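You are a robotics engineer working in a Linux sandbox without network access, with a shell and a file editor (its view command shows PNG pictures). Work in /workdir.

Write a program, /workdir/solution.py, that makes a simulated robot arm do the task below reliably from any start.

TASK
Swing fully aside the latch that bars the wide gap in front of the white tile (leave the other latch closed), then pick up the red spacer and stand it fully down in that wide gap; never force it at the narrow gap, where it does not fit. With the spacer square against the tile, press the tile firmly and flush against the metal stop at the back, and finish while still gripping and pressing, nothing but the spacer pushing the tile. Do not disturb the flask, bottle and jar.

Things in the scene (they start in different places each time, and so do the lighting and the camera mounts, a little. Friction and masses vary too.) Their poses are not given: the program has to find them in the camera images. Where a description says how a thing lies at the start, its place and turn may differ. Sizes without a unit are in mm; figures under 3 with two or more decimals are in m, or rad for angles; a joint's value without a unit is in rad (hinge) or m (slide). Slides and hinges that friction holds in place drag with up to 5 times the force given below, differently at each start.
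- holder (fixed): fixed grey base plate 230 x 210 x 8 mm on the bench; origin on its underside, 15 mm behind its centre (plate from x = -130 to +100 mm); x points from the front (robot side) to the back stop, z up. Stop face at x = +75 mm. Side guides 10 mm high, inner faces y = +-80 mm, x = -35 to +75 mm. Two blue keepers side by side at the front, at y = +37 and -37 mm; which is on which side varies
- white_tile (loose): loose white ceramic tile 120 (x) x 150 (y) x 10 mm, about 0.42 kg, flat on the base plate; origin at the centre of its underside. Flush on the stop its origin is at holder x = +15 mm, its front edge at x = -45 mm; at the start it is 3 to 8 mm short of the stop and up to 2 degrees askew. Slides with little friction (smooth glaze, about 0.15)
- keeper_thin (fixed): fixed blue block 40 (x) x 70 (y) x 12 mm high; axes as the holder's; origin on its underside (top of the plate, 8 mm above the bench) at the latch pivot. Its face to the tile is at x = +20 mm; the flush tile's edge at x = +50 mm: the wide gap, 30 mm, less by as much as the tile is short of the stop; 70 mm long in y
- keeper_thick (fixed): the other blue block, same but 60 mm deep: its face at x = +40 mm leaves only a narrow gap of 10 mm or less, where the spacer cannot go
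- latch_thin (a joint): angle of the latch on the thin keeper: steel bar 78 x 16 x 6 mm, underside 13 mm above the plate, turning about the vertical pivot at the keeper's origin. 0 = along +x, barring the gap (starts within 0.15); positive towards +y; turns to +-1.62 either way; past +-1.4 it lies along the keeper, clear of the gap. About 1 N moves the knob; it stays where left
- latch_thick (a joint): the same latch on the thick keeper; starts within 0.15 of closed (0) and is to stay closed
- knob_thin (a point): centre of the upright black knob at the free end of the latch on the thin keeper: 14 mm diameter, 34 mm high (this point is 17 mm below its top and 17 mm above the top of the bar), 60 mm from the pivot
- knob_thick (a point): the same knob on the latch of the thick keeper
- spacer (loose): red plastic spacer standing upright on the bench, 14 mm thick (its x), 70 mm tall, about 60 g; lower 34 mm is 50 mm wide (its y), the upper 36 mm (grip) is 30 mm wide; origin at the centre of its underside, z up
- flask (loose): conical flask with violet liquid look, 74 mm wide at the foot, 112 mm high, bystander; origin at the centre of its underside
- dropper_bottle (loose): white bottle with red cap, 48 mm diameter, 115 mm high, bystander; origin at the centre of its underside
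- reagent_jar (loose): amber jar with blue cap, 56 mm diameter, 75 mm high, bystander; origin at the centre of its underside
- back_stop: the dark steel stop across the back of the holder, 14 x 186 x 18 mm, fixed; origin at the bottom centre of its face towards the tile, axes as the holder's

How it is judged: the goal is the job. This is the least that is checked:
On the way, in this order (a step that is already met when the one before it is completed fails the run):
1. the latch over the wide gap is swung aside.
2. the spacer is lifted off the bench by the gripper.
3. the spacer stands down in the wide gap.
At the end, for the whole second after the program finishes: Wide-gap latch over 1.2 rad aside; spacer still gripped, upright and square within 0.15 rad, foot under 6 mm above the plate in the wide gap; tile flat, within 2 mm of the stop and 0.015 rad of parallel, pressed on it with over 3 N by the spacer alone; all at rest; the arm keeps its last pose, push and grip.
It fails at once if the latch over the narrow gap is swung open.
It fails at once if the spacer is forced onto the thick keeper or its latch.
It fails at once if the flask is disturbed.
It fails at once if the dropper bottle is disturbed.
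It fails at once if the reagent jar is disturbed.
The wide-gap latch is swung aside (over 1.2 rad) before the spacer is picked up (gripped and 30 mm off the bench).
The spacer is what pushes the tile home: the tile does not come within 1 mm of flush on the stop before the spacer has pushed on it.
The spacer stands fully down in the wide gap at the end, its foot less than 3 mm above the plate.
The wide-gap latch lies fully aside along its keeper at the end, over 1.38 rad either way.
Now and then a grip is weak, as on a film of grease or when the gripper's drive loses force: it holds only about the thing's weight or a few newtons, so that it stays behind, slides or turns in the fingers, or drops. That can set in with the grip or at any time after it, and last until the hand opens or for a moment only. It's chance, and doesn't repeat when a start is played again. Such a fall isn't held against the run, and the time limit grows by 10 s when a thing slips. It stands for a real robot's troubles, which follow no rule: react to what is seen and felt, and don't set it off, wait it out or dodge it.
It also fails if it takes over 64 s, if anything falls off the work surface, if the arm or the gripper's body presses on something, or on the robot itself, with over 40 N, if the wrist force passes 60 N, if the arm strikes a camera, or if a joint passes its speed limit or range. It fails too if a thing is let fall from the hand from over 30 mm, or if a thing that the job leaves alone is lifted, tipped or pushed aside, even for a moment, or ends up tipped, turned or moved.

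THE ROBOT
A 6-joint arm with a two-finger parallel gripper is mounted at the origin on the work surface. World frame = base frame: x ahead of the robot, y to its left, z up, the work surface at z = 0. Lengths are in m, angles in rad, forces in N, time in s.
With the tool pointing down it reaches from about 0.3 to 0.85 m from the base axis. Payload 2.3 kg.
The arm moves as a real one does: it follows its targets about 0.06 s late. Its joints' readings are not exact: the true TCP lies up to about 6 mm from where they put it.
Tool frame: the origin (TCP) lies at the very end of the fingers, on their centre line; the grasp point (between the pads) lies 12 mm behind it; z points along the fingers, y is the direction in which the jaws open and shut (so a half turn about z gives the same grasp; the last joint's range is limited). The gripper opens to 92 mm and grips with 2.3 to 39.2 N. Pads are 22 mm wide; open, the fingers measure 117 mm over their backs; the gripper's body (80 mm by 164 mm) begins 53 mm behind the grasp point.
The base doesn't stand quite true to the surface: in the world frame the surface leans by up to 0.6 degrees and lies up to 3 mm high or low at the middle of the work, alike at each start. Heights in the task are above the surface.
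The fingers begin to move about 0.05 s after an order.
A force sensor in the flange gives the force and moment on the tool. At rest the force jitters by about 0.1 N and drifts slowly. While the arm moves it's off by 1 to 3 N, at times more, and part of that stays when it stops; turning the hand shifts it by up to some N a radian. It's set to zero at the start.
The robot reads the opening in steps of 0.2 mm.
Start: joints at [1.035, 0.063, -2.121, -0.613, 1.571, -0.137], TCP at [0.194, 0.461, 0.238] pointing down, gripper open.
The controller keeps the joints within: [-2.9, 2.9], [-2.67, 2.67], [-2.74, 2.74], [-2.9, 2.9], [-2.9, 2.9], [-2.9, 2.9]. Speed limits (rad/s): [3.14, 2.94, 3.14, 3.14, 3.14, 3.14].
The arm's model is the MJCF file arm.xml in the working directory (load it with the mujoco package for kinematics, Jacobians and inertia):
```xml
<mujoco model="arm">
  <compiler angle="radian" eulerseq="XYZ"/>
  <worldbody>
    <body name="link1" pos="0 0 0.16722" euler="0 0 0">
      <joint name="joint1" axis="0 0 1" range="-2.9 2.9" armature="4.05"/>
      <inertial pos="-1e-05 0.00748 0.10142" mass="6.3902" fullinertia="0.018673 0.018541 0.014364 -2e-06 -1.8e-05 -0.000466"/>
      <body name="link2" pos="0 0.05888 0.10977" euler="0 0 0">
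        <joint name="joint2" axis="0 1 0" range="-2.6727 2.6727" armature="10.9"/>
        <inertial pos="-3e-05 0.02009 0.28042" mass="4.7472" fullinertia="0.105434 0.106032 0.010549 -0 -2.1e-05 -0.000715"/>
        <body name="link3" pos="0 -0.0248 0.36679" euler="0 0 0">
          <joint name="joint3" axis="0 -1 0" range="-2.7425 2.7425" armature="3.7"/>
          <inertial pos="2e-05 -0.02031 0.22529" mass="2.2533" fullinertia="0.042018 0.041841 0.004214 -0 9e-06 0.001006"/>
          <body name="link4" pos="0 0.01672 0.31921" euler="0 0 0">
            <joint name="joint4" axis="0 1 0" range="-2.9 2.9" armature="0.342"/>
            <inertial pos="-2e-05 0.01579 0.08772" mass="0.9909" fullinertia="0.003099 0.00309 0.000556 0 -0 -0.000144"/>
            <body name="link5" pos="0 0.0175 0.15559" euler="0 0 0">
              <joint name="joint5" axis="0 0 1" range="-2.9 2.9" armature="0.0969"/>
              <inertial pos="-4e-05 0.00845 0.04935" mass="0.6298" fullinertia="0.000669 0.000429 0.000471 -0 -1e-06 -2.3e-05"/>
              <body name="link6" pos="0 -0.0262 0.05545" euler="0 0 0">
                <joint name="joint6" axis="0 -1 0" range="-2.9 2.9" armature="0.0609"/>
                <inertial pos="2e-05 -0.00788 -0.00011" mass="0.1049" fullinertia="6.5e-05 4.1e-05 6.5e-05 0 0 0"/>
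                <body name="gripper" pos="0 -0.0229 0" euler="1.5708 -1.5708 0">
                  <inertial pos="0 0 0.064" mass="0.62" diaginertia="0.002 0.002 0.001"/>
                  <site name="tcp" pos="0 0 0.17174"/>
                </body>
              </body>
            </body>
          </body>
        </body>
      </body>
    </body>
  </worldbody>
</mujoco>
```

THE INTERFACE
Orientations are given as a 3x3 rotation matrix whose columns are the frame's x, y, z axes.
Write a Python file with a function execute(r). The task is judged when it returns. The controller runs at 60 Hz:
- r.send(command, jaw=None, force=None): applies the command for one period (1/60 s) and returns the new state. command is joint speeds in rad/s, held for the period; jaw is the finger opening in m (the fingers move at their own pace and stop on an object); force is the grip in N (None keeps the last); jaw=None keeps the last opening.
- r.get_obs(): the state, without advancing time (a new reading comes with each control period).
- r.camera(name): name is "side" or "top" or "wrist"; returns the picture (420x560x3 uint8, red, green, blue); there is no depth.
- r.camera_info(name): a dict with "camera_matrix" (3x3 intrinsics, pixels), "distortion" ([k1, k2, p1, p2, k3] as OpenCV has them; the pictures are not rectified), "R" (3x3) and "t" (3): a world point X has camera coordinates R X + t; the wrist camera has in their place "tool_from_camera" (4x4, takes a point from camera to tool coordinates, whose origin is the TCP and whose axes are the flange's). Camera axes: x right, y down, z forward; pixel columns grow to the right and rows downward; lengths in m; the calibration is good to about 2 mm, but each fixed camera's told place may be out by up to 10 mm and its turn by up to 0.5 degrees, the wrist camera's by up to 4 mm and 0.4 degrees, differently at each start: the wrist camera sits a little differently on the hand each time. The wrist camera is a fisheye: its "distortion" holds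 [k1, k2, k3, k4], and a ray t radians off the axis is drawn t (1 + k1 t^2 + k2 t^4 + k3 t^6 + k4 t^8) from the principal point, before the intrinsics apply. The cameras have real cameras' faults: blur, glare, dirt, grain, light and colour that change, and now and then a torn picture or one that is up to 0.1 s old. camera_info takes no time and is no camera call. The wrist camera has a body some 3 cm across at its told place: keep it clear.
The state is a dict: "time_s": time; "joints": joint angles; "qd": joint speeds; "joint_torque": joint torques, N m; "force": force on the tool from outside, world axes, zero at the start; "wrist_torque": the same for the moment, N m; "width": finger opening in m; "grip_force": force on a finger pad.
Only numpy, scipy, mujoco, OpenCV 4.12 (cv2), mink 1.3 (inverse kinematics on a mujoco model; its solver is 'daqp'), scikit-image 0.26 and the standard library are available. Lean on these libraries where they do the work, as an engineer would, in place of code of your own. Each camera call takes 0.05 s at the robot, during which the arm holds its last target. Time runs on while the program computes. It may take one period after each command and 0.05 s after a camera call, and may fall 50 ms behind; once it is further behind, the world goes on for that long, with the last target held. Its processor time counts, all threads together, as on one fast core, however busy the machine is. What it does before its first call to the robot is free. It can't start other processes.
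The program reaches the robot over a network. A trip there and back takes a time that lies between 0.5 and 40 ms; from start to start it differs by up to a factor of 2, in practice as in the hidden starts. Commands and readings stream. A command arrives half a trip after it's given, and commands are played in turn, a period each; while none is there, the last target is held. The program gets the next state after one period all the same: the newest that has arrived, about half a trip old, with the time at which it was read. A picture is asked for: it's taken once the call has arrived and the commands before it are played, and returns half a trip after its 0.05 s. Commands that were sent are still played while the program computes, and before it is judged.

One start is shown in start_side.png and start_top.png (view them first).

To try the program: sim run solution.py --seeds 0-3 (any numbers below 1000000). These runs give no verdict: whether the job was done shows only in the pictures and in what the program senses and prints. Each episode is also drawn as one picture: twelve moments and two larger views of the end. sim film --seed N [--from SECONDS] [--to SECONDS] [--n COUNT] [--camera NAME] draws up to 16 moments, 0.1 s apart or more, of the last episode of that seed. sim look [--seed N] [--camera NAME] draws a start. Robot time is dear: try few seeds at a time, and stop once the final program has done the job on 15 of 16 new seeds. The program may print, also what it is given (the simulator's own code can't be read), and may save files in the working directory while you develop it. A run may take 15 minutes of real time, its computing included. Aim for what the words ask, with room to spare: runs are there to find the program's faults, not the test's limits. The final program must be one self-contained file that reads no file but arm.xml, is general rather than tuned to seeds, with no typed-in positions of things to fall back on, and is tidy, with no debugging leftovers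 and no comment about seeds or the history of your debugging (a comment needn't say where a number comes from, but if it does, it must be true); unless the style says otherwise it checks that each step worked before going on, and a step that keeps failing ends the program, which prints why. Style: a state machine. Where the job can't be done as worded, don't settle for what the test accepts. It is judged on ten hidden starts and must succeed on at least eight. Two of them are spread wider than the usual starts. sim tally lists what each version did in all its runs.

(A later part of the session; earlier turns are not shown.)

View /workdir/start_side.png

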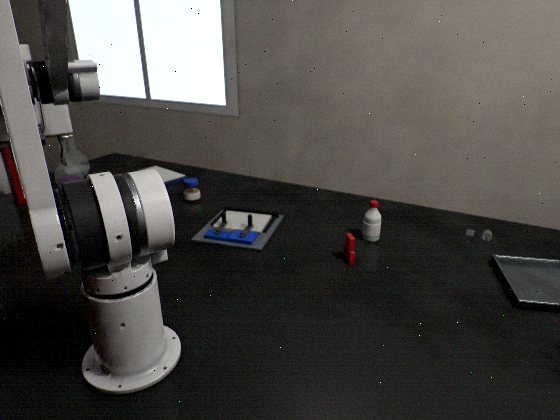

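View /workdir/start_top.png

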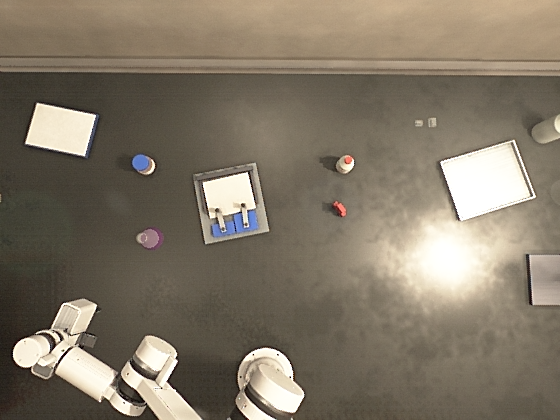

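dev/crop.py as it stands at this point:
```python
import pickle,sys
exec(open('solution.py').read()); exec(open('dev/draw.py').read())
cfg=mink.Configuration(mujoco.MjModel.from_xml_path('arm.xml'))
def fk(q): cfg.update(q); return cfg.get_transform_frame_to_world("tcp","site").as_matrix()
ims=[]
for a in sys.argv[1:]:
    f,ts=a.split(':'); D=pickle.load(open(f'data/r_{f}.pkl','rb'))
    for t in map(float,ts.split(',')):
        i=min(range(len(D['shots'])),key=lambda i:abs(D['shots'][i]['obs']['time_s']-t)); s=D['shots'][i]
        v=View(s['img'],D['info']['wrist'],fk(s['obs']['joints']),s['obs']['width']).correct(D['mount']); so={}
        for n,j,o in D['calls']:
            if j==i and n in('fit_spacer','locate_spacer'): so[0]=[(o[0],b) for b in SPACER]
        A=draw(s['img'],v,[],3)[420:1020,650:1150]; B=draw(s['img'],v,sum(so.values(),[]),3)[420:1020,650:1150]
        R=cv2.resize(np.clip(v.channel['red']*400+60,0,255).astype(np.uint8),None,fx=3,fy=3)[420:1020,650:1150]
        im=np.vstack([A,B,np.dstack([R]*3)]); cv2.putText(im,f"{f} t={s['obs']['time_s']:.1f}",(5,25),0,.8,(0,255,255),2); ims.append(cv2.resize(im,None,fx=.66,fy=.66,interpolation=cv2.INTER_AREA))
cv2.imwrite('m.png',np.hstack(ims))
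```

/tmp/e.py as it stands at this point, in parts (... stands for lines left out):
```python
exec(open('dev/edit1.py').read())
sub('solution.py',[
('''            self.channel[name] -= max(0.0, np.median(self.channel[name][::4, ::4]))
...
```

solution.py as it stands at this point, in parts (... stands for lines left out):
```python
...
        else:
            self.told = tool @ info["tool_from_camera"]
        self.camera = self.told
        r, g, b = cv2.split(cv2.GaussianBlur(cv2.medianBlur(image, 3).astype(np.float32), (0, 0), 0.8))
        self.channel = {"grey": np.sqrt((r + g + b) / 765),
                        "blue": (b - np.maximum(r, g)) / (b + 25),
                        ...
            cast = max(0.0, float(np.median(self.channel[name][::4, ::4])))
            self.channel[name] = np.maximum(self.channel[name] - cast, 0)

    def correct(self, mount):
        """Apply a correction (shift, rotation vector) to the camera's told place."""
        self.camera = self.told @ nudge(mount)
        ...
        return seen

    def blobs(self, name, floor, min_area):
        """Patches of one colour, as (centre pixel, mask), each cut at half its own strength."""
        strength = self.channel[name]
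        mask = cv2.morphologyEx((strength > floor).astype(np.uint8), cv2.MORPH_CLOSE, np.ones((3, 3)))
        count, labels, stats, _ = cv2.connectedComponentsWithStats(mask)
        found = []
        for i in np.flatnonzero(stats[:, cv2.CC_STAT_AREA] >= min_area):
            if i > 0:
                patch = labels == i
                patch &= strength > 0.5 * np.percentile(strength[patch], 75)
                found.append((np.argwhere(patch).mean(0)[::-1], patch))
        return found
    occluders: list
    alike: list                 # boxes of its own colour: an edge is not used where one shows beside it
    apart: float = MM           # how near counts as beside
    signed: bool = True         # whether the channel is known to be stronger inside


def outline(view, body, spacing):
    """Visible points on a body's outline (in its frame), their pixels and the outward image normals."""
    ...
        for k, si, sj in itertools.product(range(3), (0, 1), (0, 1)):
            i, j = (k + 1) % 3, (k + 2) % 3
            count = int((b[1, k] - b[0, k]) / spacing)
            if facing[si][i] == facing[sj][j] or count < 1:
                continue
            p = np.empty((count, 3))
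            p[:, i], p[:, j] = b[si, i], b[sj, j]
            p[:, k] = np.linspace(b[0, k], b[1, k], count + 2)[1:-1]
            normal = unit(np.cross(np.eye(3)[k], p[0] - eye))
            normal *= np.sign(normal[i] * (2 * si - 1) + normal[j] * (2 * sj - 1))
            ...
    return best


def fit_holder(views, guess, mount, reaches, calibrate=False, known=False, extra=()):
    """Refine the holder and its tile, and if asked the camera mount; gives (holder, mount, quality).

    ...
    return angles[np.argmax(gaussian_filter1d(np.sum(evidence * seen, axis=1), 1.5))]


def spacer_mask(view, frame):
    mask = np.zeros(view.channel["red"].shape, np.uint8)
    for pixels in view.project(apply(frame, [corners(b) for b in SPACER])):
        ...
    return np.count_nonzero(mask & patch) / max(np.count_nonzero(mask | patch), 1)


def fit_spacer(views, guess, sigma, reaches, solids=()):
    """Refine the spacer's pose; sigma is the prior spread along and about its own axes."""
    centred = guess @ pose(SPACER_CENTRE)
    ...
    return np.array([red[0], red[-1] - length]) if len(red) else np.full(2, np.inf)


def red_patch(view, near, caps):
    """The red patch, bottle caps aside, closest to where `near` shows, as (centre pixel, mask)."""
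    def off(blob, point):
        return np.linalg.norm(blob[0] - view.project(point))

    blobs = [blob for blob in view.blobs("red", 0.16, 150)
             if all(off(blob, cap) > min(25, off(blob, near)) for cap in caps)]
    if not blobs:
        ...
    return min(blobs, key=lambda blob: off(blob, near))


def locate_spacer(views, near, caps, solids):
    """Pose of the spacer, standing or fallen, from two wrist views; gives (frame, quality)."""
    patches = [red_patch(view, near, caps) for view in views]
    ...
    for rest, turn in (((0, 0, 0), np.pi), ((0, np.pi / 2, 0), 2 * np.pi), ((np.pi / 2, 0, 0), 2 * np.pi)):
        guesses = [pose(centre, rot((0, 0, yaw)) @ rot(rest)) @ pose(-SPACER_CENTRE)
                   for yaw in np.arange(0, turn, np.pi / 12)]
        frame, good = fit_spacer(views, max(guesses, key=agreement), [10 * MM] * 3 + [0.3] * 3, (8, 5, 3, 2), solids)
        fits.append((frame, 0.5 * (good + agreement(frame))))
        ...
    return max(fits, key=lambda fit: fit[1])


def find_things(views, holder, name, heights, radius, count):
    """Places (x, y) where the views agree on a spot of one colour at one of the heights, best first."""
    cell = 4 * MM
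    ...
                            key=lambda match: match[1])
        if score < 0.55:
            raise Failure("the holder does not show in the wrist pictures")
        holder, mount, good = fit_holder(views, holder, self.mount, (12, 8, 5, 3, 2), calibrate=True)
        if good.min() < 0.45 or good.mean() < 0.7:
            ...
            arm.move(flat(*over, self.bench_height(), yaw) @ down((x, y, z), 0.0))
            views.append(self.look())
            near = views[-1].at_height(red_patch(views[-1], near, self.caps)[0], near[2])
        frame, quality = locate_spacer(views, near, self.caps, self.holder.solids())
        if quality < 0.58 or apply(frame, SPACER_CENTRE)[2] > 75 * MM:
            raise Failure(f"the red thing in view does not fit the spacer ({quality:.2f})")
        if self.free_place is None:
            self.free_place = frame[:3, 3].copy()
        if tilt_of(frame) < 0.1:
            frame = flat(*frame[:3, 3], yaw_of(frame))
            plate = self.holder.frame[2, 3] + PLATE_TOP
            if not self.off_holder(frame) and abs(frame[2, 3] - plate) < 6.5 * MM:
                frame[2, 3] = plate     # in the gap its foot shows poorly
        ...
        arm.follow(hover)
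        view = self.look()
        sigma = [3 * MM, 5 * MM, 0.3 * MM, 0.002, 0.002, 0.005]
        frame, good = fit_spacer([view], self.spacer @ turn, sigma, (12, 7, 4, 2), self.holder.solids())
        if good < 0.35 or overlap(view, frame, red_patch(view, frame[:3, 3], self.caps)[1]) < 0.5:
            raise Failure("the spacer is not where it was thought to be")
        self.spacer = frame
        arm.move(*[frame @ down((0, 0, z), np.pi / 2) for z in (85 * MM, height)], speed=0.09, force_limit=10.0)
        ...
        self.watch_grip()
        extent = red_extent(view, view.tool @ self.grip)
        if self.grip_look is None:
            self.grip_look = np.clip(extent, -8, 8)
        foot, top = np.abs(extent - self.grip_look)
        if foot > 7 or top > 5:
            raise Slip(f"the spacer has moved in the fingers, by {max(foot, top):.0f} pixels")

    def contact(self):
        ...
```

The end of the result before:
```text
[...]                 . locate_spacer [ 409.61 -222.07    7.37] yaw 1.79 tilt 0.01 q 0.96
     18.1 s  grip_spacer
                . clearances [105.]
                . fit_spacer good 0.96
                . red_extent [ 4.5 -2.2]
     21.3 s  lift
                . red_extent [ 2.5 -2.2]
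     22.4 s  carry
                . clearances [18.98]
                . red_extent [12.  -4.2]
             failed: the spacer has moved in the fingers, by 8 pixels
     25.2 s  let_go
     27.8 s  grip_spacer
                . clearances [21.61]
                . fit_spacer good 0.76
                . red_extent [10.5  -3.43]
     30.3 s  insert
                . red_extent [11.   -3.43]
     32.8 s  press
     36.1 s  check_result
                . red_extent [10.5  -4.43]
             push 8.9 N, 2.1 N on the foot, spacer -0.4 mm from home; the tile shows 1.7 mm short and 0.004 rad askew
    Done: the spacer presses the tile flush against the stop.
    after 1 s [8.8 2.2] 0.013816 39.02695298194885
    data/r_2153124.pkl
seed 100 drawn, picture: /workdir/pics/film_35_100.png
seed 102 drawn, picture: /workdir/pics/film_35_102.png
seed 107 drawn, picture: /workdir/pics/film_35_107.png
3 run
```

```bash
cd /workdir; python dev/crop.py 2153223:21.9,25.8,29.7,31.8,33.0,39.5; cp m.png m0.png; python dev/crop.py 2153198:25.1,28.8,30.8,32.1 2153124:21.3,25.2
```

View /workdir/m0.png

View /workdir/m.png

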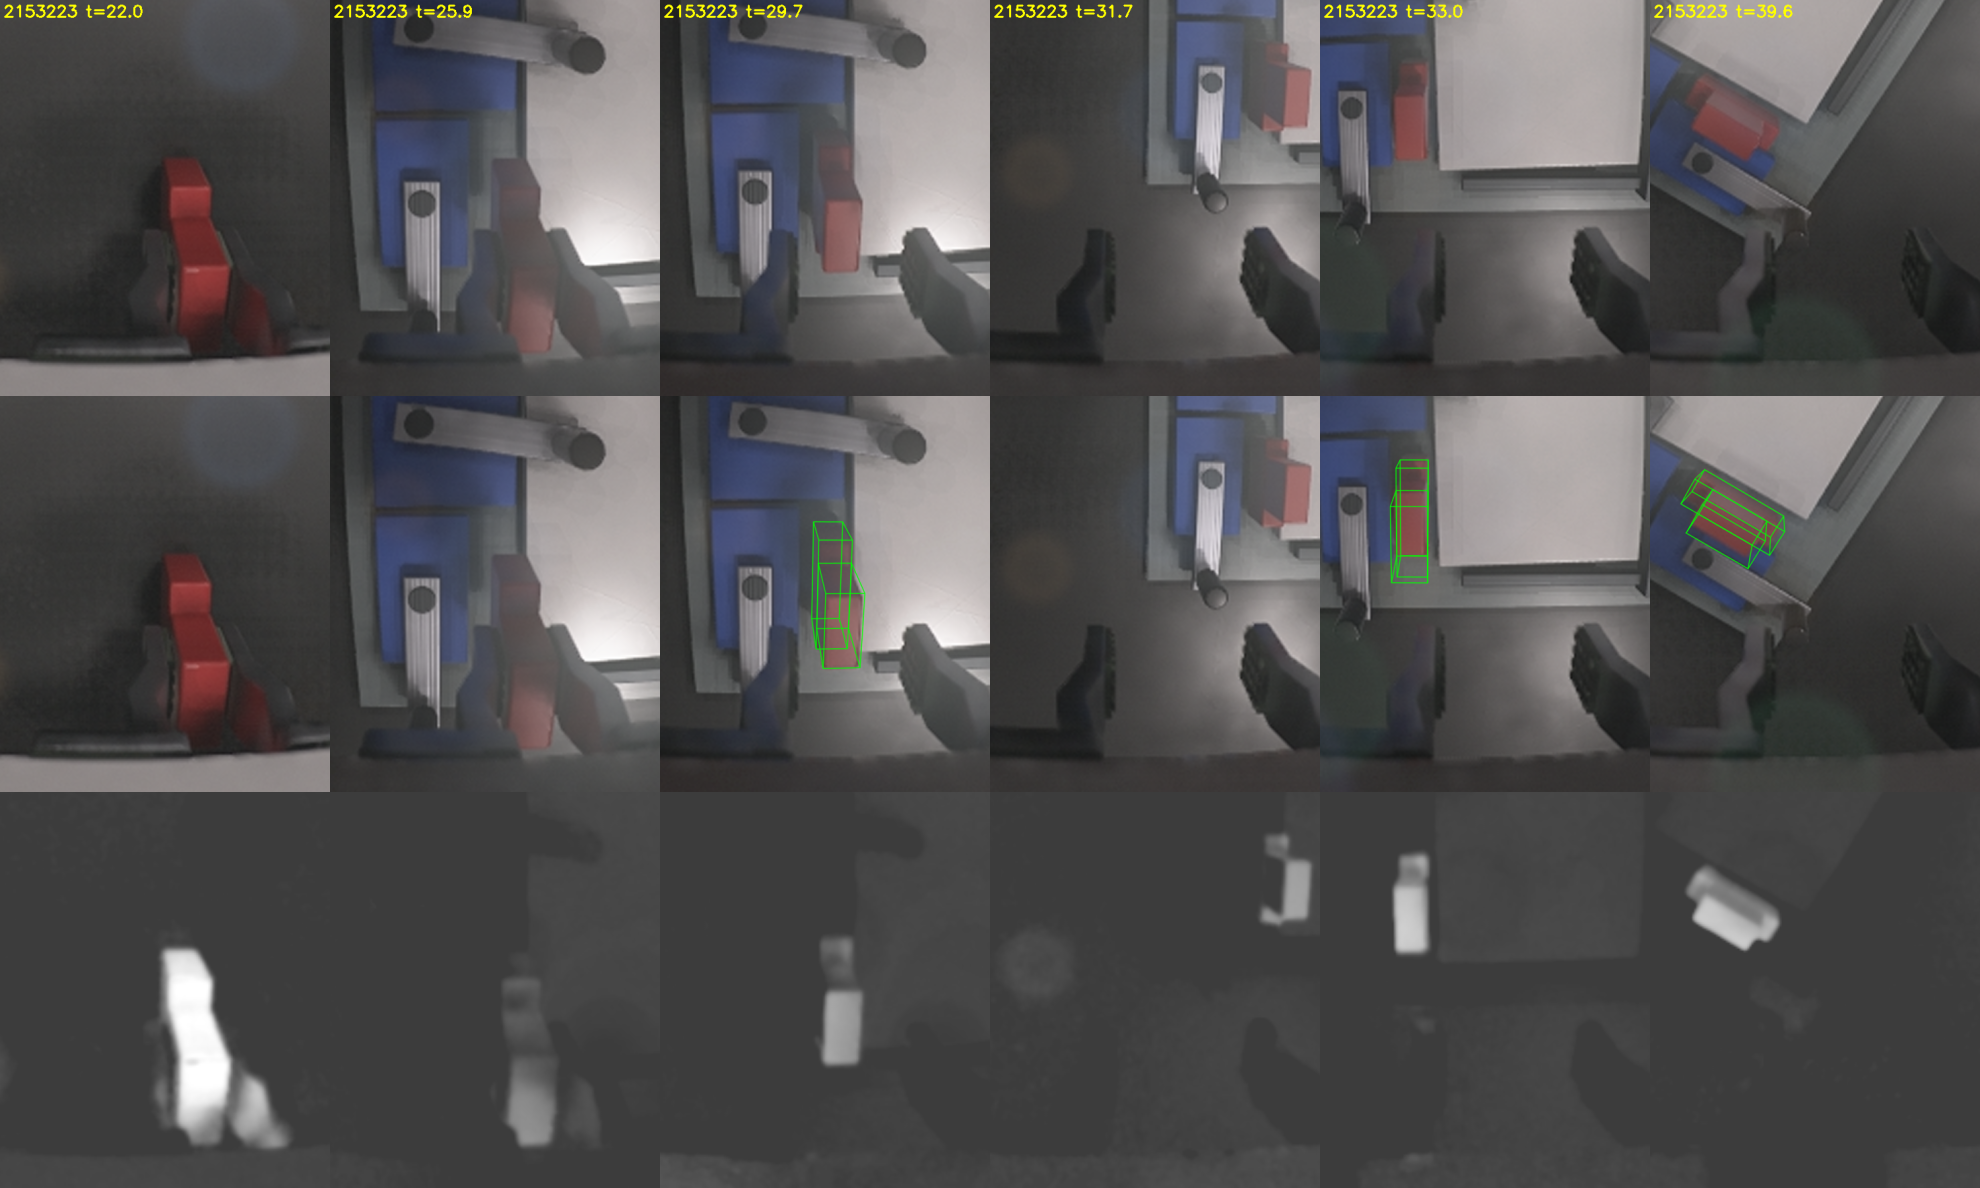

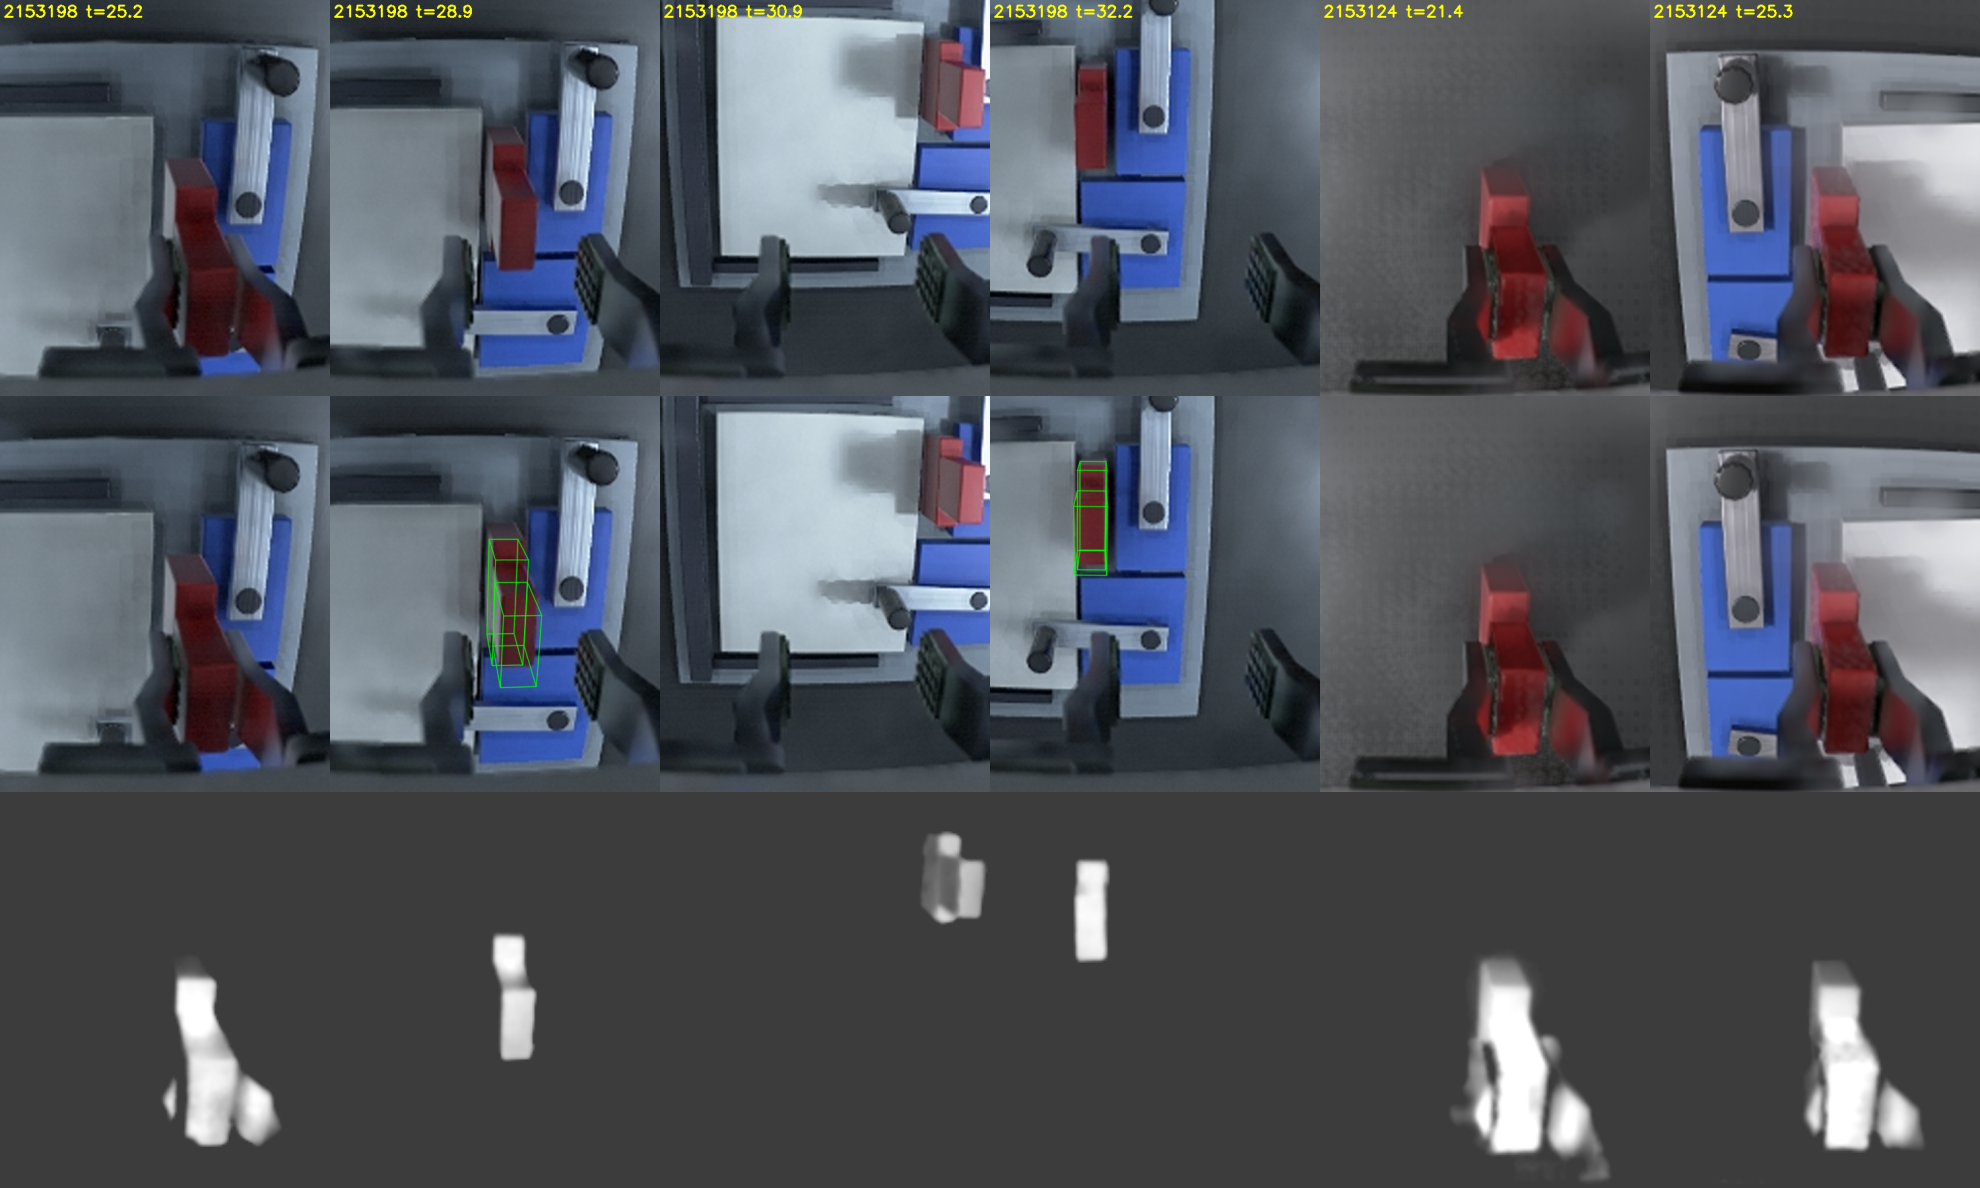

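```bash
cd /workdir; python - <<'E'
exec(open('dev/edit1.py').read())
sub('solution.py',[
(('''        r, g, b = cv2.split''','''    def correct'''),'''        smooth = cv2.GaussianBlur(cv2.medianBlur(image, 3).astype(np.float32), (0, 0), 0.8)
        cast = np.median(smooth[::4, ::4], axis=(0, 1)) + 5       # most of the picture is grey
        r, g, b = cv2.split(np.minimum(smooth * (cast.max() / cast), 255))
        self.channel = {"grey": np.sqrt(smooth.mean(axis=2) / 255),
                        "blue": np.maximum(b - np.maximum(r, g), 0) / (b + 25),
                        "red": np.maximum(r - np.maximum(g, b), 0) / (r + 25),
                        "violet": np.maximum(np.minimum(r, b) - g, 0) / (b + 25)}

'''),
(('''        """Patches of one colour''','''        count, labels'''),'''        """Patches of one colour, as (centre pixel, mask), each cut at a share of its own strength."""
        strength = self.channel[name]
        mask = cv2.morphologyEx((strength > floor).astype(np.uint8), cv2.MORPH_CLOSE, np.ones((5, 5)))
'''),
("strength > 0.5 * np.percentile","strength > 0.45 * np.percentile"),
('''    signed: bool = True         # whether the channel is known to be stronger inside
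''','''    signed: bool = True         # whether the channel is known to be stronger inside
    facing: float = 0.0         # least cosine at which a face must be seen for its edges to be used
'''),
('''            if facing[si][i] == facing[sj][j] or count < 1:
                continue
''','''            if facing[si][i] == facing[sj][j] or count < 1:
                continue
            if abs(unit(eye - b.mean(0))[i if facing[si][i] else j]) < body.facing:
                continue
'''),
(('''def spacer_mask''','''def red_patch'''),'''def hull_mask(view, frame, solids):
    """The pixels covered by convex solids, each given by its corners."""
    mask = np.zeros(view.channel["red"].shape, np.uint8)
    for points in solids:
        pixels = view.project(apply(frame, points))
        cv2.fillConvexPoly(mask, cv2.convexHull(np.round(pixels * 8).astype(np.int32)), 1, shift=3)
    return mask > 0


def agreement(view, frame, patch):
    """How well a red patch matches the spacer: all within its outline, and covering the faces turned to the camera."""
    towards = unit(apply(inv(frame), view.camera[:3, 3]) - SPACER_CENTRE)
    axis = np.argmax(np.abs(towards))
    solids = [corners(b) for b in SPACER]
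    faces = [c[c[:, axis] == b[int(towards[axis] > 0), axis]] for b, c in zip(SPACER, solids)]
    whole, sure = hull_mask(view, frame, solids), hull_mask(view, frame, faces[1:] if axis == 2 else faces)
    count = np.count_nonzero
    inside, covered = count(patch & whole) / max(count(patch), 1), count(patch & sure) / max(count(sure), 1)
    return inside * (0.75 * covered + 0.25 * count(patch & whole) / max(count(whole), 1))


def fit_spacer(views, guess, sigma, solids):
    """Refine the spacer's pose; sigma is the prior spread along and about its own axes.

    Its glossy faces mirror their surroundings when seen at a slant, so their edges only count at short reach.
    """
    frame = guess
    for facing, reaches in ((0.6, (11, 7, 4)), (0.0, (3, 2))):
        def scene(x):
            moved = frame @ pose(SPACER_CENTRE) @ nudge(x) @ pose(-SPACER_CENTRE)
            return [Body(moved, SPACER, "red", solids, SPACER, apart=1.5 * MM, facing=facing)]

        frame = scene(fit_edges(views, scene, np.array(sigma), reaches, 2.5 * MM)[0])[0].frame
    return frame


def red_extent(view, frame):
    """Where the red begins and ends along the spacer's line in the picture, in pixels from where it should."""
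    near = np.sign(apply(inv(frame), view.camera[:3, 3])[1])
    foot, top = view.project(apply(frame, [(0, near * 25 * MM, 0), (0, -near * 15 * MM, 70 * MM)]))
    length, along = np.linalg.norm(top - foot), unit(top - foot)
    steps = np.arange(-30, length + 30, 0.5)
    band = foot + steps[:, None] * along + np.arange(-3, 4)[:, None, None] * along[::-1] * [1, -1]
    profile = view.sample("red", band).mean(axis=0)
    red = steps[profile > max(0.06, 0.35 * np.percentile(profile, 70))]
    return np.array([red[0], red[-1] - length]) if len(red) else np.full(2, np.inf)


'''),
('view.blobs("red", 0.16, 150)','view.blobs("red", 0.12, 120)'),
(('''def locate_spacer''','''def find_things'''),'''def locate_spacer(views, near, caps, holder):
    """Pose of the spacer, standing or fallen, from two wrist views; gives (frame, quality)."""
    patches = [red_patch(view, near, caps) for view in views]
    across = [np.eye(3) - np.outer(d, d) for d in (v.ray(p[0]) for v, p in zip(views, patches))]
    centre = np.linalg.solve(sum(across), sum(a @ v.camera[:3, 3] for a, v in zip(across, views)))
    loose = [10 * MM] * 3 + [0.08, 0.08, 0.2]
    starts = [(centre, rest, loose) for rest in ((0, 0, 0), (0, np.pi / 2, 0), (np.pi / 2, 0, 0))]
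    if distance_to(PLATE, apply(inv(holder.frame), centre) * [1, 1, 0]) == 0:
        # Standing on the plate, it may show red only on top, which makes the crossed rays too high.
        plate = holder.frame[2, 3] + PLATE_TOP
        place = views[-1].at_height(patches[-1][0], plate + 55 * MM)
        starts.insert(0, (np.r_[place[:2], plate] + SPACER_CENTRE, (0, 0, 0), [5 * MM, 5 * MM, 0.2 * MM, 0.003, 0.003, 0.1]))

    def quality(frame):
        return np.mean([agreement(view, frame, patch[1]) for view, patch in zip(views, patches)])

    fits = []
    for middle, rest, sigma in starts:
        guesses = [pose(middle, rot((0, 0, yaw_of(holder.frame) + yaw)) @ rot(rest)) @ pose(-SPACER_CENTRE)
                   for yaw in np.arange(0, 2 * np.pi if any(rest) else np.pi, np.pi / 12)]
        frame = fit_spacer(views, max(guesses, key=quality), sigma, holder.solids())
        fits.append((frame, quality(frame)))
    # An earlier start is the likelier one, and wins a near tie.
    best = max(fit[1] for fit in fits)
    return next(fit for fit in fits if fit[1] > best - 0.04)


'''),
("locate_spacer(views, near, self.caps, self.holder.solids())","locate_spacer(views, near, self.caps, self.holder)"),
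('''            frame = flat(*frame[:3, 3], yaw_of(frame))
            plate = self.holder.frame[2, 3] + PLATE_TOP
            if not self.off_holder(frame) and abs(frame[2, 3] - plate) < 6.5 * MM:
                frame[2, 3] = plate     # in the gap its foot shows poorly
''','''            frame = flat(*frame[:3, 3], yaw_of(frame))
'''),
('''        frame, good = fit_spacer([view], self.spacer @ turn, sigma, (12, 7, 4, 2), self.holder.solids())
        if good < 0.35 or overlap(view, frame, red_patch(view, frame[:3, 3], self.caps)[1]) < 0.5:
''','''        frame = fit_spacer([view], self.spacer @ turn, sigma, self.holder.solids())
        if agreement(view, frame, red_patch(view, frame[:3, 3], self.caps)[1]) < 0.6:
'''),
('''            self.grip_look = np.clip(extent, -8, 8)
        foot, top = np.abs(extent - self.grip_look)
        if foot > 7 or top > 5:
            raise Slip(f"the spacer has moved in the fingers, by {max(foot, top):.0f} pixels")''','''            self.grip_look = np.clip(extent, (-8, -8), (0, 8))
        foot, top = extent - self.grip_look
        if not (-7 < foot < 26 and abs(top) < 5):       # the foot's end face may mirror the holder and not look red
            raise Slip(f"the spacer has moved in the fingers (foot {foot:.0f}, top {top:.0f} pixels)")'''),
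])
E
cat > dev/refit.py <<'E'
import pickle,sys,glob
exec(open('solution.py').read()); np.set_printoptions(precision=1,suppress=True,linewidth=200)
cfg=mink.Configuration(mujoco.MjModel.from_xml_path('arm.xml'))
def fk(q): cfg.update(q); return cfg.get_transform_frame_to_world("tcp","site").as_matrix()
for f in sorted(glob.glob('data/r_*')):
    D=pickle.load(open(f,'rb')); C=[c for c in D['calls'] if c[0]=='fit_holder']; print(f); m=D['mount']
    V=lambda i:View(D['shots'][i]['img'],D['info']['wrist'],fk(D['shots'][i]['obs']['joints']),D['shots'][i]['obs']['width']).correct(m)
    S={x[1]:x[2] for x in D['calls'] if x[0] in('fit_spacer','locate_spacer')}; LS=[x[1] for x in D['calls'] if x[0]=='locate_spacer']
    S={i:(s[0] if isinstance(s,tuple) else s) for i,s in S.items()}
    H=Holder(**[c for c in C if c[1]<min(S)][-1][2][0]); ex=[]; rel=lambda fr:f"{(inv(H.frame)@fr)[:3,3]*1e3} y{(yaw_of(inv(H.frame)@fr)+1.57)%np.pi-1.57:.2f} t{tilt_of(fr):.2f}"
    for i in range(min(S),len(D['shots'])):
        if D['shots'][i]['cam']!='wrist': continue
        v=V(i); s=S.get(i)
        if i in LS:
            try: fr,q=locate_spacer([V(i-1),v],apply(s,SPACER_CENTRE),[],H); print('   locate',rel(fr),round(q,2),'   was',rel(s))
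            except Failure as e: print(e)
        elif v.width>0.02 and s is not None:
            g=v.tool@inv(down((0,0,.09),np.pi/2)); g=g if abs(g[2,3]-s[2,3])<.012 else v.tool@inv(down((0,0,.125),np.pi/2))
            g=flat(g[0,3],g[1,3],H.frame[2,3]+.008 if np.linalg.norm((s-H.frame)[:2,3])<.1 else s[2,3],yaw_of(g))
            fr=fit_spacer([v],g,[3 * MM, 5 * MM, 0.3 * MM, 0.002, 0.002, 0.005],H.solids()); print('   refine',rel(fr),round(agreement(v,fr,red_patch(v,fr[:3,3],[])[1]),2),'   from',rel(g)); G=None
        elif v.width<.02:
            if G is None: G=inv(down((0,0,round((inv(v.tool)@fr)[2,3],3)),np.pi/2)); ex.append('|')
            ex.append(red_extent(v,v.tool@G).tolist())
    print('  ',*[e if e=='|' else tuple(round(x) for x in e) for e in ex])
E
python dev/refit.py
```

```text
data/r_2140616.pkl
   locate [-312.  -387.    -0.4] y-0.05 t0.02 0.95    was [-311.7 -387.     0.1] y-0.06 t0.02
   refine [-312.4 -385.8   -0.2] y-0.06 t0.00 0.93    from [-310.7 -388.4   -0.1] y-0.06 t0.00
   | (2, 0) (1, 0) (2, 1) (2, 0) (2, 1)
data/r_2142913.pkl
   locate [  -8.1 -326.7    2.5] y0.98 t0.02 0.96    was [  -8.  -326.7    2.9] y0.98 t0.02
   refine [  -8.2 -326.2    2.6] y0.98 t0.00 0.89    from [  -5.5 -327.6    2.7] y0.98 t0.00
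   | (2, 0) (2, 0) (2, -1) (3, -2) (2, -2)
data/r_2142916.pkl
   locate [  79.7 -468.9    0.9] y-0.12 t0.01 0.95    was [  79.7 -469.1    1.1] y-0.12 t0.01
   refine [  79.2 -467.9    1. ] y-0.12 t0.00 0.94    from [  80.7 -469.6    1. ] y-0.12 t0.00
   | (0, 0) (0, -1) (0, 0) (1, -2) (2, -1)
data/r_2142917.pkl
   locate [ -68.5 -413.1    4.4] y-1.31 t0.01 0.95    was [ -68.5 -413.1    3.9] y-1.31 t0.01
   refine [ -68.5 -412.6    3.7] y-1.31 t0.00 0.94    from [ -66.3 -414.     3.8] y-1.31 t0.00
   | (2, -1) (2, -1) (0, -1) (2, -2) (2, -3)
data/r_2142925.pkl
   locate [ -69.8 -202.4   -0.3] y0.59 t0.00 0.95    was [ -69.8 -202.5    0. ] y0.59 t0.00
   refine [ -70.  -202.7    0. ] y0.59 t0.00 0.96    from [ -67.7 -203.7    0. ] y0.59 t0.00
   | (1, 1) (1, 1) (1, 1) (2, -1) (2, 0)
data/r_2143135.pkl
   locate [-196.9 -106.     2.3] y0.78 t0.03 0.95    was [-197.6 -106.6    2. ] y0.75 t0.04
   refine [-196.6 -104.4    1.9] y0.76 t0.00 0.87    from [-194.7 -108.     1.9] y0.75 t0.00
   locate [-53.9  37.8   8.3] y0.01 t0.00 0.9    was [-53.4  38.2   7. ] y0.00 t0.01
   refine [-53.8  36.9   8.3] y0.00 t0.00 0.82    from [-52.2  38.2   8.4] y0.00 t0.00
   | (-3, -5) (-2, -5) (-2, -5) (-1, -6) (0, -5) | (2, -2) (2, -3) (4, -2)
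data/r_2146121.pkl
   locate [-275.1 -340.5    5. ] y-1.10 t0.01 0.92    was [-275.1 -340.5    4.7] y-1.10 t0.01
   refine [-274.9 -341.2    4.5] y-1.10 t0.00 0.9    from [-274.3 -341.6    4.5] y-1.10 t0.00
   | (0, -2) (0, -2) (0, -2) (1, -4) (0, -2)
data/r_2146218.pkl
   locate [  -3.8 -381.3    3.2] y0.92 t0.01 0.93    was [  -3.8 -381.3    3.3] y0.91 t0.01
   refine [  -4.  -381.     3.3] y0.92 t0.00 0.94    from [  -1.3 -382.5    3.3] y0.91 t0.00
   locate [-55.8 -38.8 -22.6] y-0.02 t0.14 0.68    was [-51.3 -38.6   3.1] y0.03 t0.05
   refine [-54.6 -37.7   8.1] y0.03 t0.00 0.86    from [-50.3 -38.2   8.2] y0.03 t0.00
   locate [-55.5 -40.2 -23.5] y-0.02 t0.12 0.66    was [-51.4 -38.4   3.6] y0.03 t0.05
   refine [-54.6 -38.    8.1] y0.03 t0.00 0.85    from [-50.5 -38.1   8.2] y0.03 t0.00
   locate [-55.4 -38.1 -23.3] y-0.01 t0.16 0.66    was [-51.4 -38.3   3. ] y0.03 t0.05
   refine [-54.7 -38.    8.2] y0.03 t0.00 0.84    from [-50.4 -37.9   8.2] y0.03 t0.00
   locate [-55.  -37.9 -23.5] y-0.02 t0.16 0.67    was [-51.8 -38.    3.6] y0.02 t0.04
   refine [-54.6 -38.1   8.1] y0.03 t0.00 0.84    from [-50.8 -37.7   8.2] y0.02 t0.00
   | (0, 0) (0, 0) (2, 0) (2, 0) (2, 0)
data/r_2146236.pkl
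   locate [ -15.1 -541.6    3.4] y-0.26 t0.01 0.94    was [ -15.1 -541.6    3.4] y-0.26 t0.01
   refine [ -15.5 -541.2    3.1] y-0.26 t0.00 0.9    from [ -14.2 -542.     3.2] y-0.26 t0.00
   locate [-63.1  37.6   8.5] y-0.00 t0.00 0.8    was [-69.1  38.2   7.3] y-0.01 t0.08
   locate [-62.6  37.5   8.5] y0.01 t0.00 0.78    was [-63.3  38.3   6.8] y-0.02 t0.01
   refine [-64.8  37.4   8.7] y-0.02 t0.00 0.72    from [-61.4  39.9   8.7] y-0.02 t0.00
   | (0, -1) (0, -1) (0, -2) (2, -3) | (3, -1) (3, -1) (2, -1)
data/r_2146291.pkl
   locate [-131.1 -275.6   -0.1] y0.18 t0.02 0.95    was [-131.3 -275.7   -0.1] y0.18 t0.02
   refine [-131.  -275.    -0.2] y0.18 t0.00 0.92    from [-130.4 -276.4   -0.2] y0.18 t0.00
   locate [-62.5 -37.4   8.2] y-0.05 t0.00 0.89    was [-63.2 -38.4   9.7] y-0.01 t0.02
   refine [-63.3 -37.7   8.1] y-0.01 t0.00 0.82    from [-61.9 -39.1   8.2] y-0.01 t0.00
   locate [-63.8 -37.3   8.1] y0.00 t0.00 0.87    was [-64.2 -37.6   9.3] y0.01 t0.02
   refine [-62.6 -38.2   8.1] y0.01 t0.00 0.85    from [-62.9 -38.3   8.2] y0.01 t0.00
   locate [-62.7 -37.5   8.1] y0.01 t0.00 0.88    was [-65.9 -37.6   8.4] y0.10 t0.05
   refine [-61.6 -38.9   8.1] y0.10 t0.00 0.8    from [-64.6 -38.4   8.2] y0.10 t0.00
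   locate [-61.3 -37.8   8.2] y-0.05 t0.00 0.9    was [-61.1 -38.7   9.4] y-0.05 t0.02
   refine [-61.4 -38.3   8.1] y-0.04 t0.00 0.85    from [-59.7 -39.5   8.1] y-0.05 t0.00
   | (0, -1) (0, -1) (1, 1) (2, 0) | (2, 0) (2, 0) | (2, 0) (2, 0) | (2, 0) (2, 0) (2, 0)
data/r_2146478.pkl
   locate [ -73.4 -456.9    2.1] y-1.01 t0.02 0.95    was [ -73.4 -456.9    2.3] y-1.01 t0.02
   refine [ -73.8 -456.8    2.3] y-1.01 t0.00 0.95    from [ -70.7 -458.5    2.3] y-1.01 t0.00
   locate [-53.6 -37.5   7.9] y0.01 t0.00 0.91    was [-52.8 -37.9   9.9] y0.02 t0.02
   refine [-53.8 -37.8   7.9] y0.01 t0.00 0.9    from [-51.  -37.9   8. ] y0.02 t0.00
   locate [-52.  -37.4   7.9] y0.02 t0.00 0.9    was [-51.1 -37.9   9.5] y0.03 t0.02
   refine [-52.3 -37.8   7.9] y0.03 t0.00 0.89    from [-49.5 -37.8   7.9] y0.03 t0.00
   locate [-53.  -37.5   7.9] y0.00 t0.00 0.91    was [-52.4 -37.9   9.4] y0.01 t0.02
   refine [-53.5 -37.8   7.9] y0.01 t0.00 0.89    from [-50.8 -37.9   8. ] y0.01 t0.00
   | (0, -1) (0, -1) (0, -1) (1, -3) (0, -3) | (1, -2) (1, -2) | (0, -3) (0, -3) (1, -3) | (1, -3) (0, -3) (0, -3)
data/r_2148601.pkl
   locate [  50.9 -597.2    2.5] y-1.06 t0.03 0.94    was [  50.9 -597.2    2.5] y-1.06 t0.03
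   refine [  50.5 -596.6    2.6] y-1.06 t0.00 0.93    from [  53.1 -598.5    2.6] y-1.06 t0.00
   locate [-108.3 -318.8   12.1] y1.55 t1.59 0.97    was [-108.3 -318.7   12. ] y1.52 t1.59
   locate [-108.3 -318.7   12.2] y1.55 t1.59 0.97    was [-108.3 -318.7   12. ] y1.51 t1.59
   locate [-108.3 -318.8   12. ] y1.53 t1.59 0.97    was [-108.3 -318.8   11.8] y1.47 t1.58
   locate [-108.3 -318.8   12.1] y1.52 t1.59 0.97    was [-108.3 -318.8   11.8] y1.47 t1.58
   locate [-108.3 -318.8   12.1] y1.55 t1.59 0.97    was [-108.3 -318.8   11.9] y1.50 t1.59
   | (0, -1) (0, -1)
data/r_2148617.pkl
   locate [  -3.7 -381.3    3.2] y0.91 t0.01 0.93    was [  -3.8 -381.3    3.2] y0.91 t0.01
   refine [  -3.9 -381.     3.1] y0.92 t0.00 0.94    from [  -1.2 -382.5    3.2] y0.91 t0.00
   locate [-91.2 607.5 -52.7] y0.10 t0.27 0.27    was [  0.6 536.6 310.1] y0.31 t0.00
   | (0, 0) (0, 0)
data/r_2148660.pkl
   locate [ -47.9 -481.7    2.6] y-0.46 t0.04 0.95    was [ -48.8 -480.9    2.9] y-0.49 t0.02
   refine [ -49.5 -480.1    2.7] y-0.50 t0.00 0.95    from [ -47.6 -481.6    2.8] y-0.49 t0.00
   locate [ -47.5 -289.7   31.2] y-0.04 t1.82 0.95    was [ -47.5 -289.7   30.6] y-0.04 t1.81
   refine [ -44.4 -262.     3.7] y0.33 t0.00 0.93    from [ -42.6 -260.3    3.8] y0.33 t0.00
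   | (0, -1) (0, -1) | (0, -1) (1, -1) (1, -1) (2, -1) (1, -1)
data/r_2148737.pkl
   locate [-268.2 -397.4    5.6] y0.53 t0.00 0.94    was [-268.2 -397.5    5.6] y0.53 t0.00
   refine [-268.4 -398.     5.5] y0.53 t0.00 0.96    from [-267.4 -399.2    5.5] y0.53 t0.00
   locate [-231.1 -280.9   11. ] y-0.90 t1.53 0.97    was [-231.3 -280.8   10.4] y-0.91 t1.53
   refine [-196.9 -268.5    5.2] y0.51 t0.00 0.89    from [-199.5 -273.     5.2] y0.50 t0.00
   refine [-196.9 -269.1    5.3] y0.51 t0.00 0.94    from [-197.3 -268.7    5.3] y0.51 t0.00
   refine [-196.5 -269.3    5.3] y0.51 t0.00 0.94    from [-196.7 -269.2    5.3] y0.51 t0.00
   | (0, 0) (0, 0) | (0, 0) | (0, 0) | (0, 0) (0, 0) (0, -1) (2, -1) (1, -1)
data/r_2150584.pkl
   locate [-158.9 -449.4    1.5] y0.74 t0.01 0.93    was [-159.  -449.4    1.5] y0.74 t0.01
   refine [-159.3 -448.7    1.6] y0.74 t0.00 0.92    from [-158.2 -450.5    1.5] y0.74 t0.00
   refine [-162.6  -43.4    3.3] y-0.00 t0.00 0.87    from [-163.3  -36.9    3.4] y0.00 t0.00
   | (-1, 0) (0, 0) | (0, -3) (0, -3) (0, -3) (0, -3) (1, -3)
data/r_2150650.pkl
   locate [  50.8 -596.9    2.4] y-1.06 t0.03 0.94    was [  50.8 -597.     2.5] y-1.06 t0.03
   refine [  50.6 -595.9    2.6] y-1.06 t0.00 0.96    from [  52.1 -597.6    2.5] y-1.06 t0.00
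   refine [ -48.1 -393.8    2.8] y-0.67 t0.00 0.01    from [ -48.1 -393.8    2.8] y-0.67 t0.00
   locate [ -61.5 -413.7   11.5] y-1.09 t1.59 0.97    was [ -61.5 -413.6   11.3] y-1.21 t1.59
   refine [ -85.8 -396.2    2.8] y-0.52 t0.00 0.9    from [ -79.9 -396.9    2.9] y-0.52 t0.00
   | (0, -2) (0, -1) | (-1, -2) (0, -2) (0, -3) (0, -3) (0, -3)
data/r_2151397.pkl
   locate [  -6.1 -448.3    3. ] y-0.06 t0.02 0.93    was [  -6.1 -448.4    3. ] y-0.06 t0.02
   refine [  -7.2 -448.2    2.9] y-0.06 t0.00 0.94    from [  -4.9 -449.2    2.9] y-0.06 t0.00
   refine [ -86.6 -300.7    3.8] y-0.03 t0.00 0.0    from [ -86.6 -300.7    3.8] y-0.03 t0.00
   locate [ -86.  -328.5   10.8] y0.40 t1.61 0.98    was [ -86.  -328.5    9.8] y0.87 t1.58
   | (0, -3) (0, -4)
data/r_2151468.pkl
   locate [  -3.2 -381.     3. ] y0.91 t0.01 0.94    was [  -3.2 -381.1    3.1] y0.91 t0.01
   refine [  -3.6 -380.6    3.1] y0.92 t0.00 0.95    from [  -2.  -381.6    3.1] y0.91 t0.00
   refine [  -2.8 -380.1    3. ] y0.92 t0.00 0.96    from [  -2.8 -380.8    3.1] y0.92 t0.00
   refine [-160.1 -146.9    4.1] y-0.62 t0.00 0.02    from [-162.4 -145.2    4.1] y-0.61 t0.00
   locate [-153.  -147.5   12.8] y0.06 t1.61 0.97    was [-152.9 -147.5   12.5] y0.12 t1.60
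   refine [-118.  -344.7    3.6] y-1.25 t0.00 0.91    from [-113.8 -353.5    3.6] y-1.26 t0.00
   | (0, 0) | (0, 0) (0, 0) | (0, -1) (0, -1) (0, -1) (1, -1) (0, -1)
data/r_2153124.pkl
   locate [  -2.  -384.7    3.9] y-0.99 t0.01 0.96    was [  -2.  -384.7    3.9] y-0.99 t0.01
   refine [  -1.8 -384.4    3.8] y-0.99 t0.00 0.94    from [  -1.5 -385.1    3.9] y-0.99 t0.00
   refine [-62.8  36.6   8.4] y-0.00 t0.00 0.84    from [-62.2  37.4   8.4] y-0.00 t0.00
   | (6, -2) (4, -2) (12, -3) | (11, -3) (11, -3) (10, -4)
data/r_2153198.pkl
   locate [-253.7 -307.9    0.4] y-0.89 t0.02 0.92    was [-253.9 -306.9   -1.8] y-0.89 t0.01
   refine [-253.  -305.2   -1.7] y-0.89 t0.00 0.97    from [-253.1 -308.3   -1.8] y-0.89 t0.00
   refine [-62.8 -39.3   8.1] y0.00 t0.00 0.73    from [-62.6 -37.7   8.1] y0.00 t0.00
   locate [-63.1 -39.3   4.3] y0.00 t0.02 0.9    was [-62.3 -38.2  14.8] y-0.02 t0.02
   locate [-62.8 -39.5   8.1] y-0.05 t0.00 0.82    was [-67.9 -37.3   6.1] y0.05 t0.11
   refine [-64.2 -37.8   8.2] y0.04 t0.00 0.89    from [-66.9 -38.1   8.2] y0.05 t0.00
   refine [-66.9 -39.6   8.1] y0.05 t0.00 0.77    from [-67.9 -33.2   8.2] y0.05 t0.00
   | (-1, 1) (-1, 1) (-1, 1) (8, -1) | (8, -1) | (8, -4) (9, -4) (0, -4)
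data/r_2153223.pkl
   locate [ -92.2 -460.9    1.6] y1.45 t0.01 0.95    was [ -92.2 -461.     1.7] y1.45 t0.01
   refine [ -92.3 -460.7    1.7] y1.45 t0.00 0.92    from [ -91.4 -461.8    1.7] y1.45 t0.00
   refine [-61.7 -35.9   8. ] y-0.00 t0.00 0.71    from [-61.2 -36.9   8. ] y-0.00 t0.00
   locate [-61.5 -37.6   7.9] y-0.01 t0.00 0.79    was [-61.2 -37.4  41.4] y-0.01 t0.02
   locate [-60.4 -37.2   7.9] y0.02 t0.00 0.86    was [-59.6 -38.3  22.9] y0.02 t0.02
   locate [-61.6 -38.3   7.8] y-0.05 t0.00 0.73    was [-59.4 -38.9  28.4] y0.02 t0.13
   locate [-61.5 -37.8   7.8] y-0.05 t0.00 0.74    was [-60.  -37.4  38.8] y-0.03 t0.10
   | (0, -4) (0, -4) (16, 1)
```

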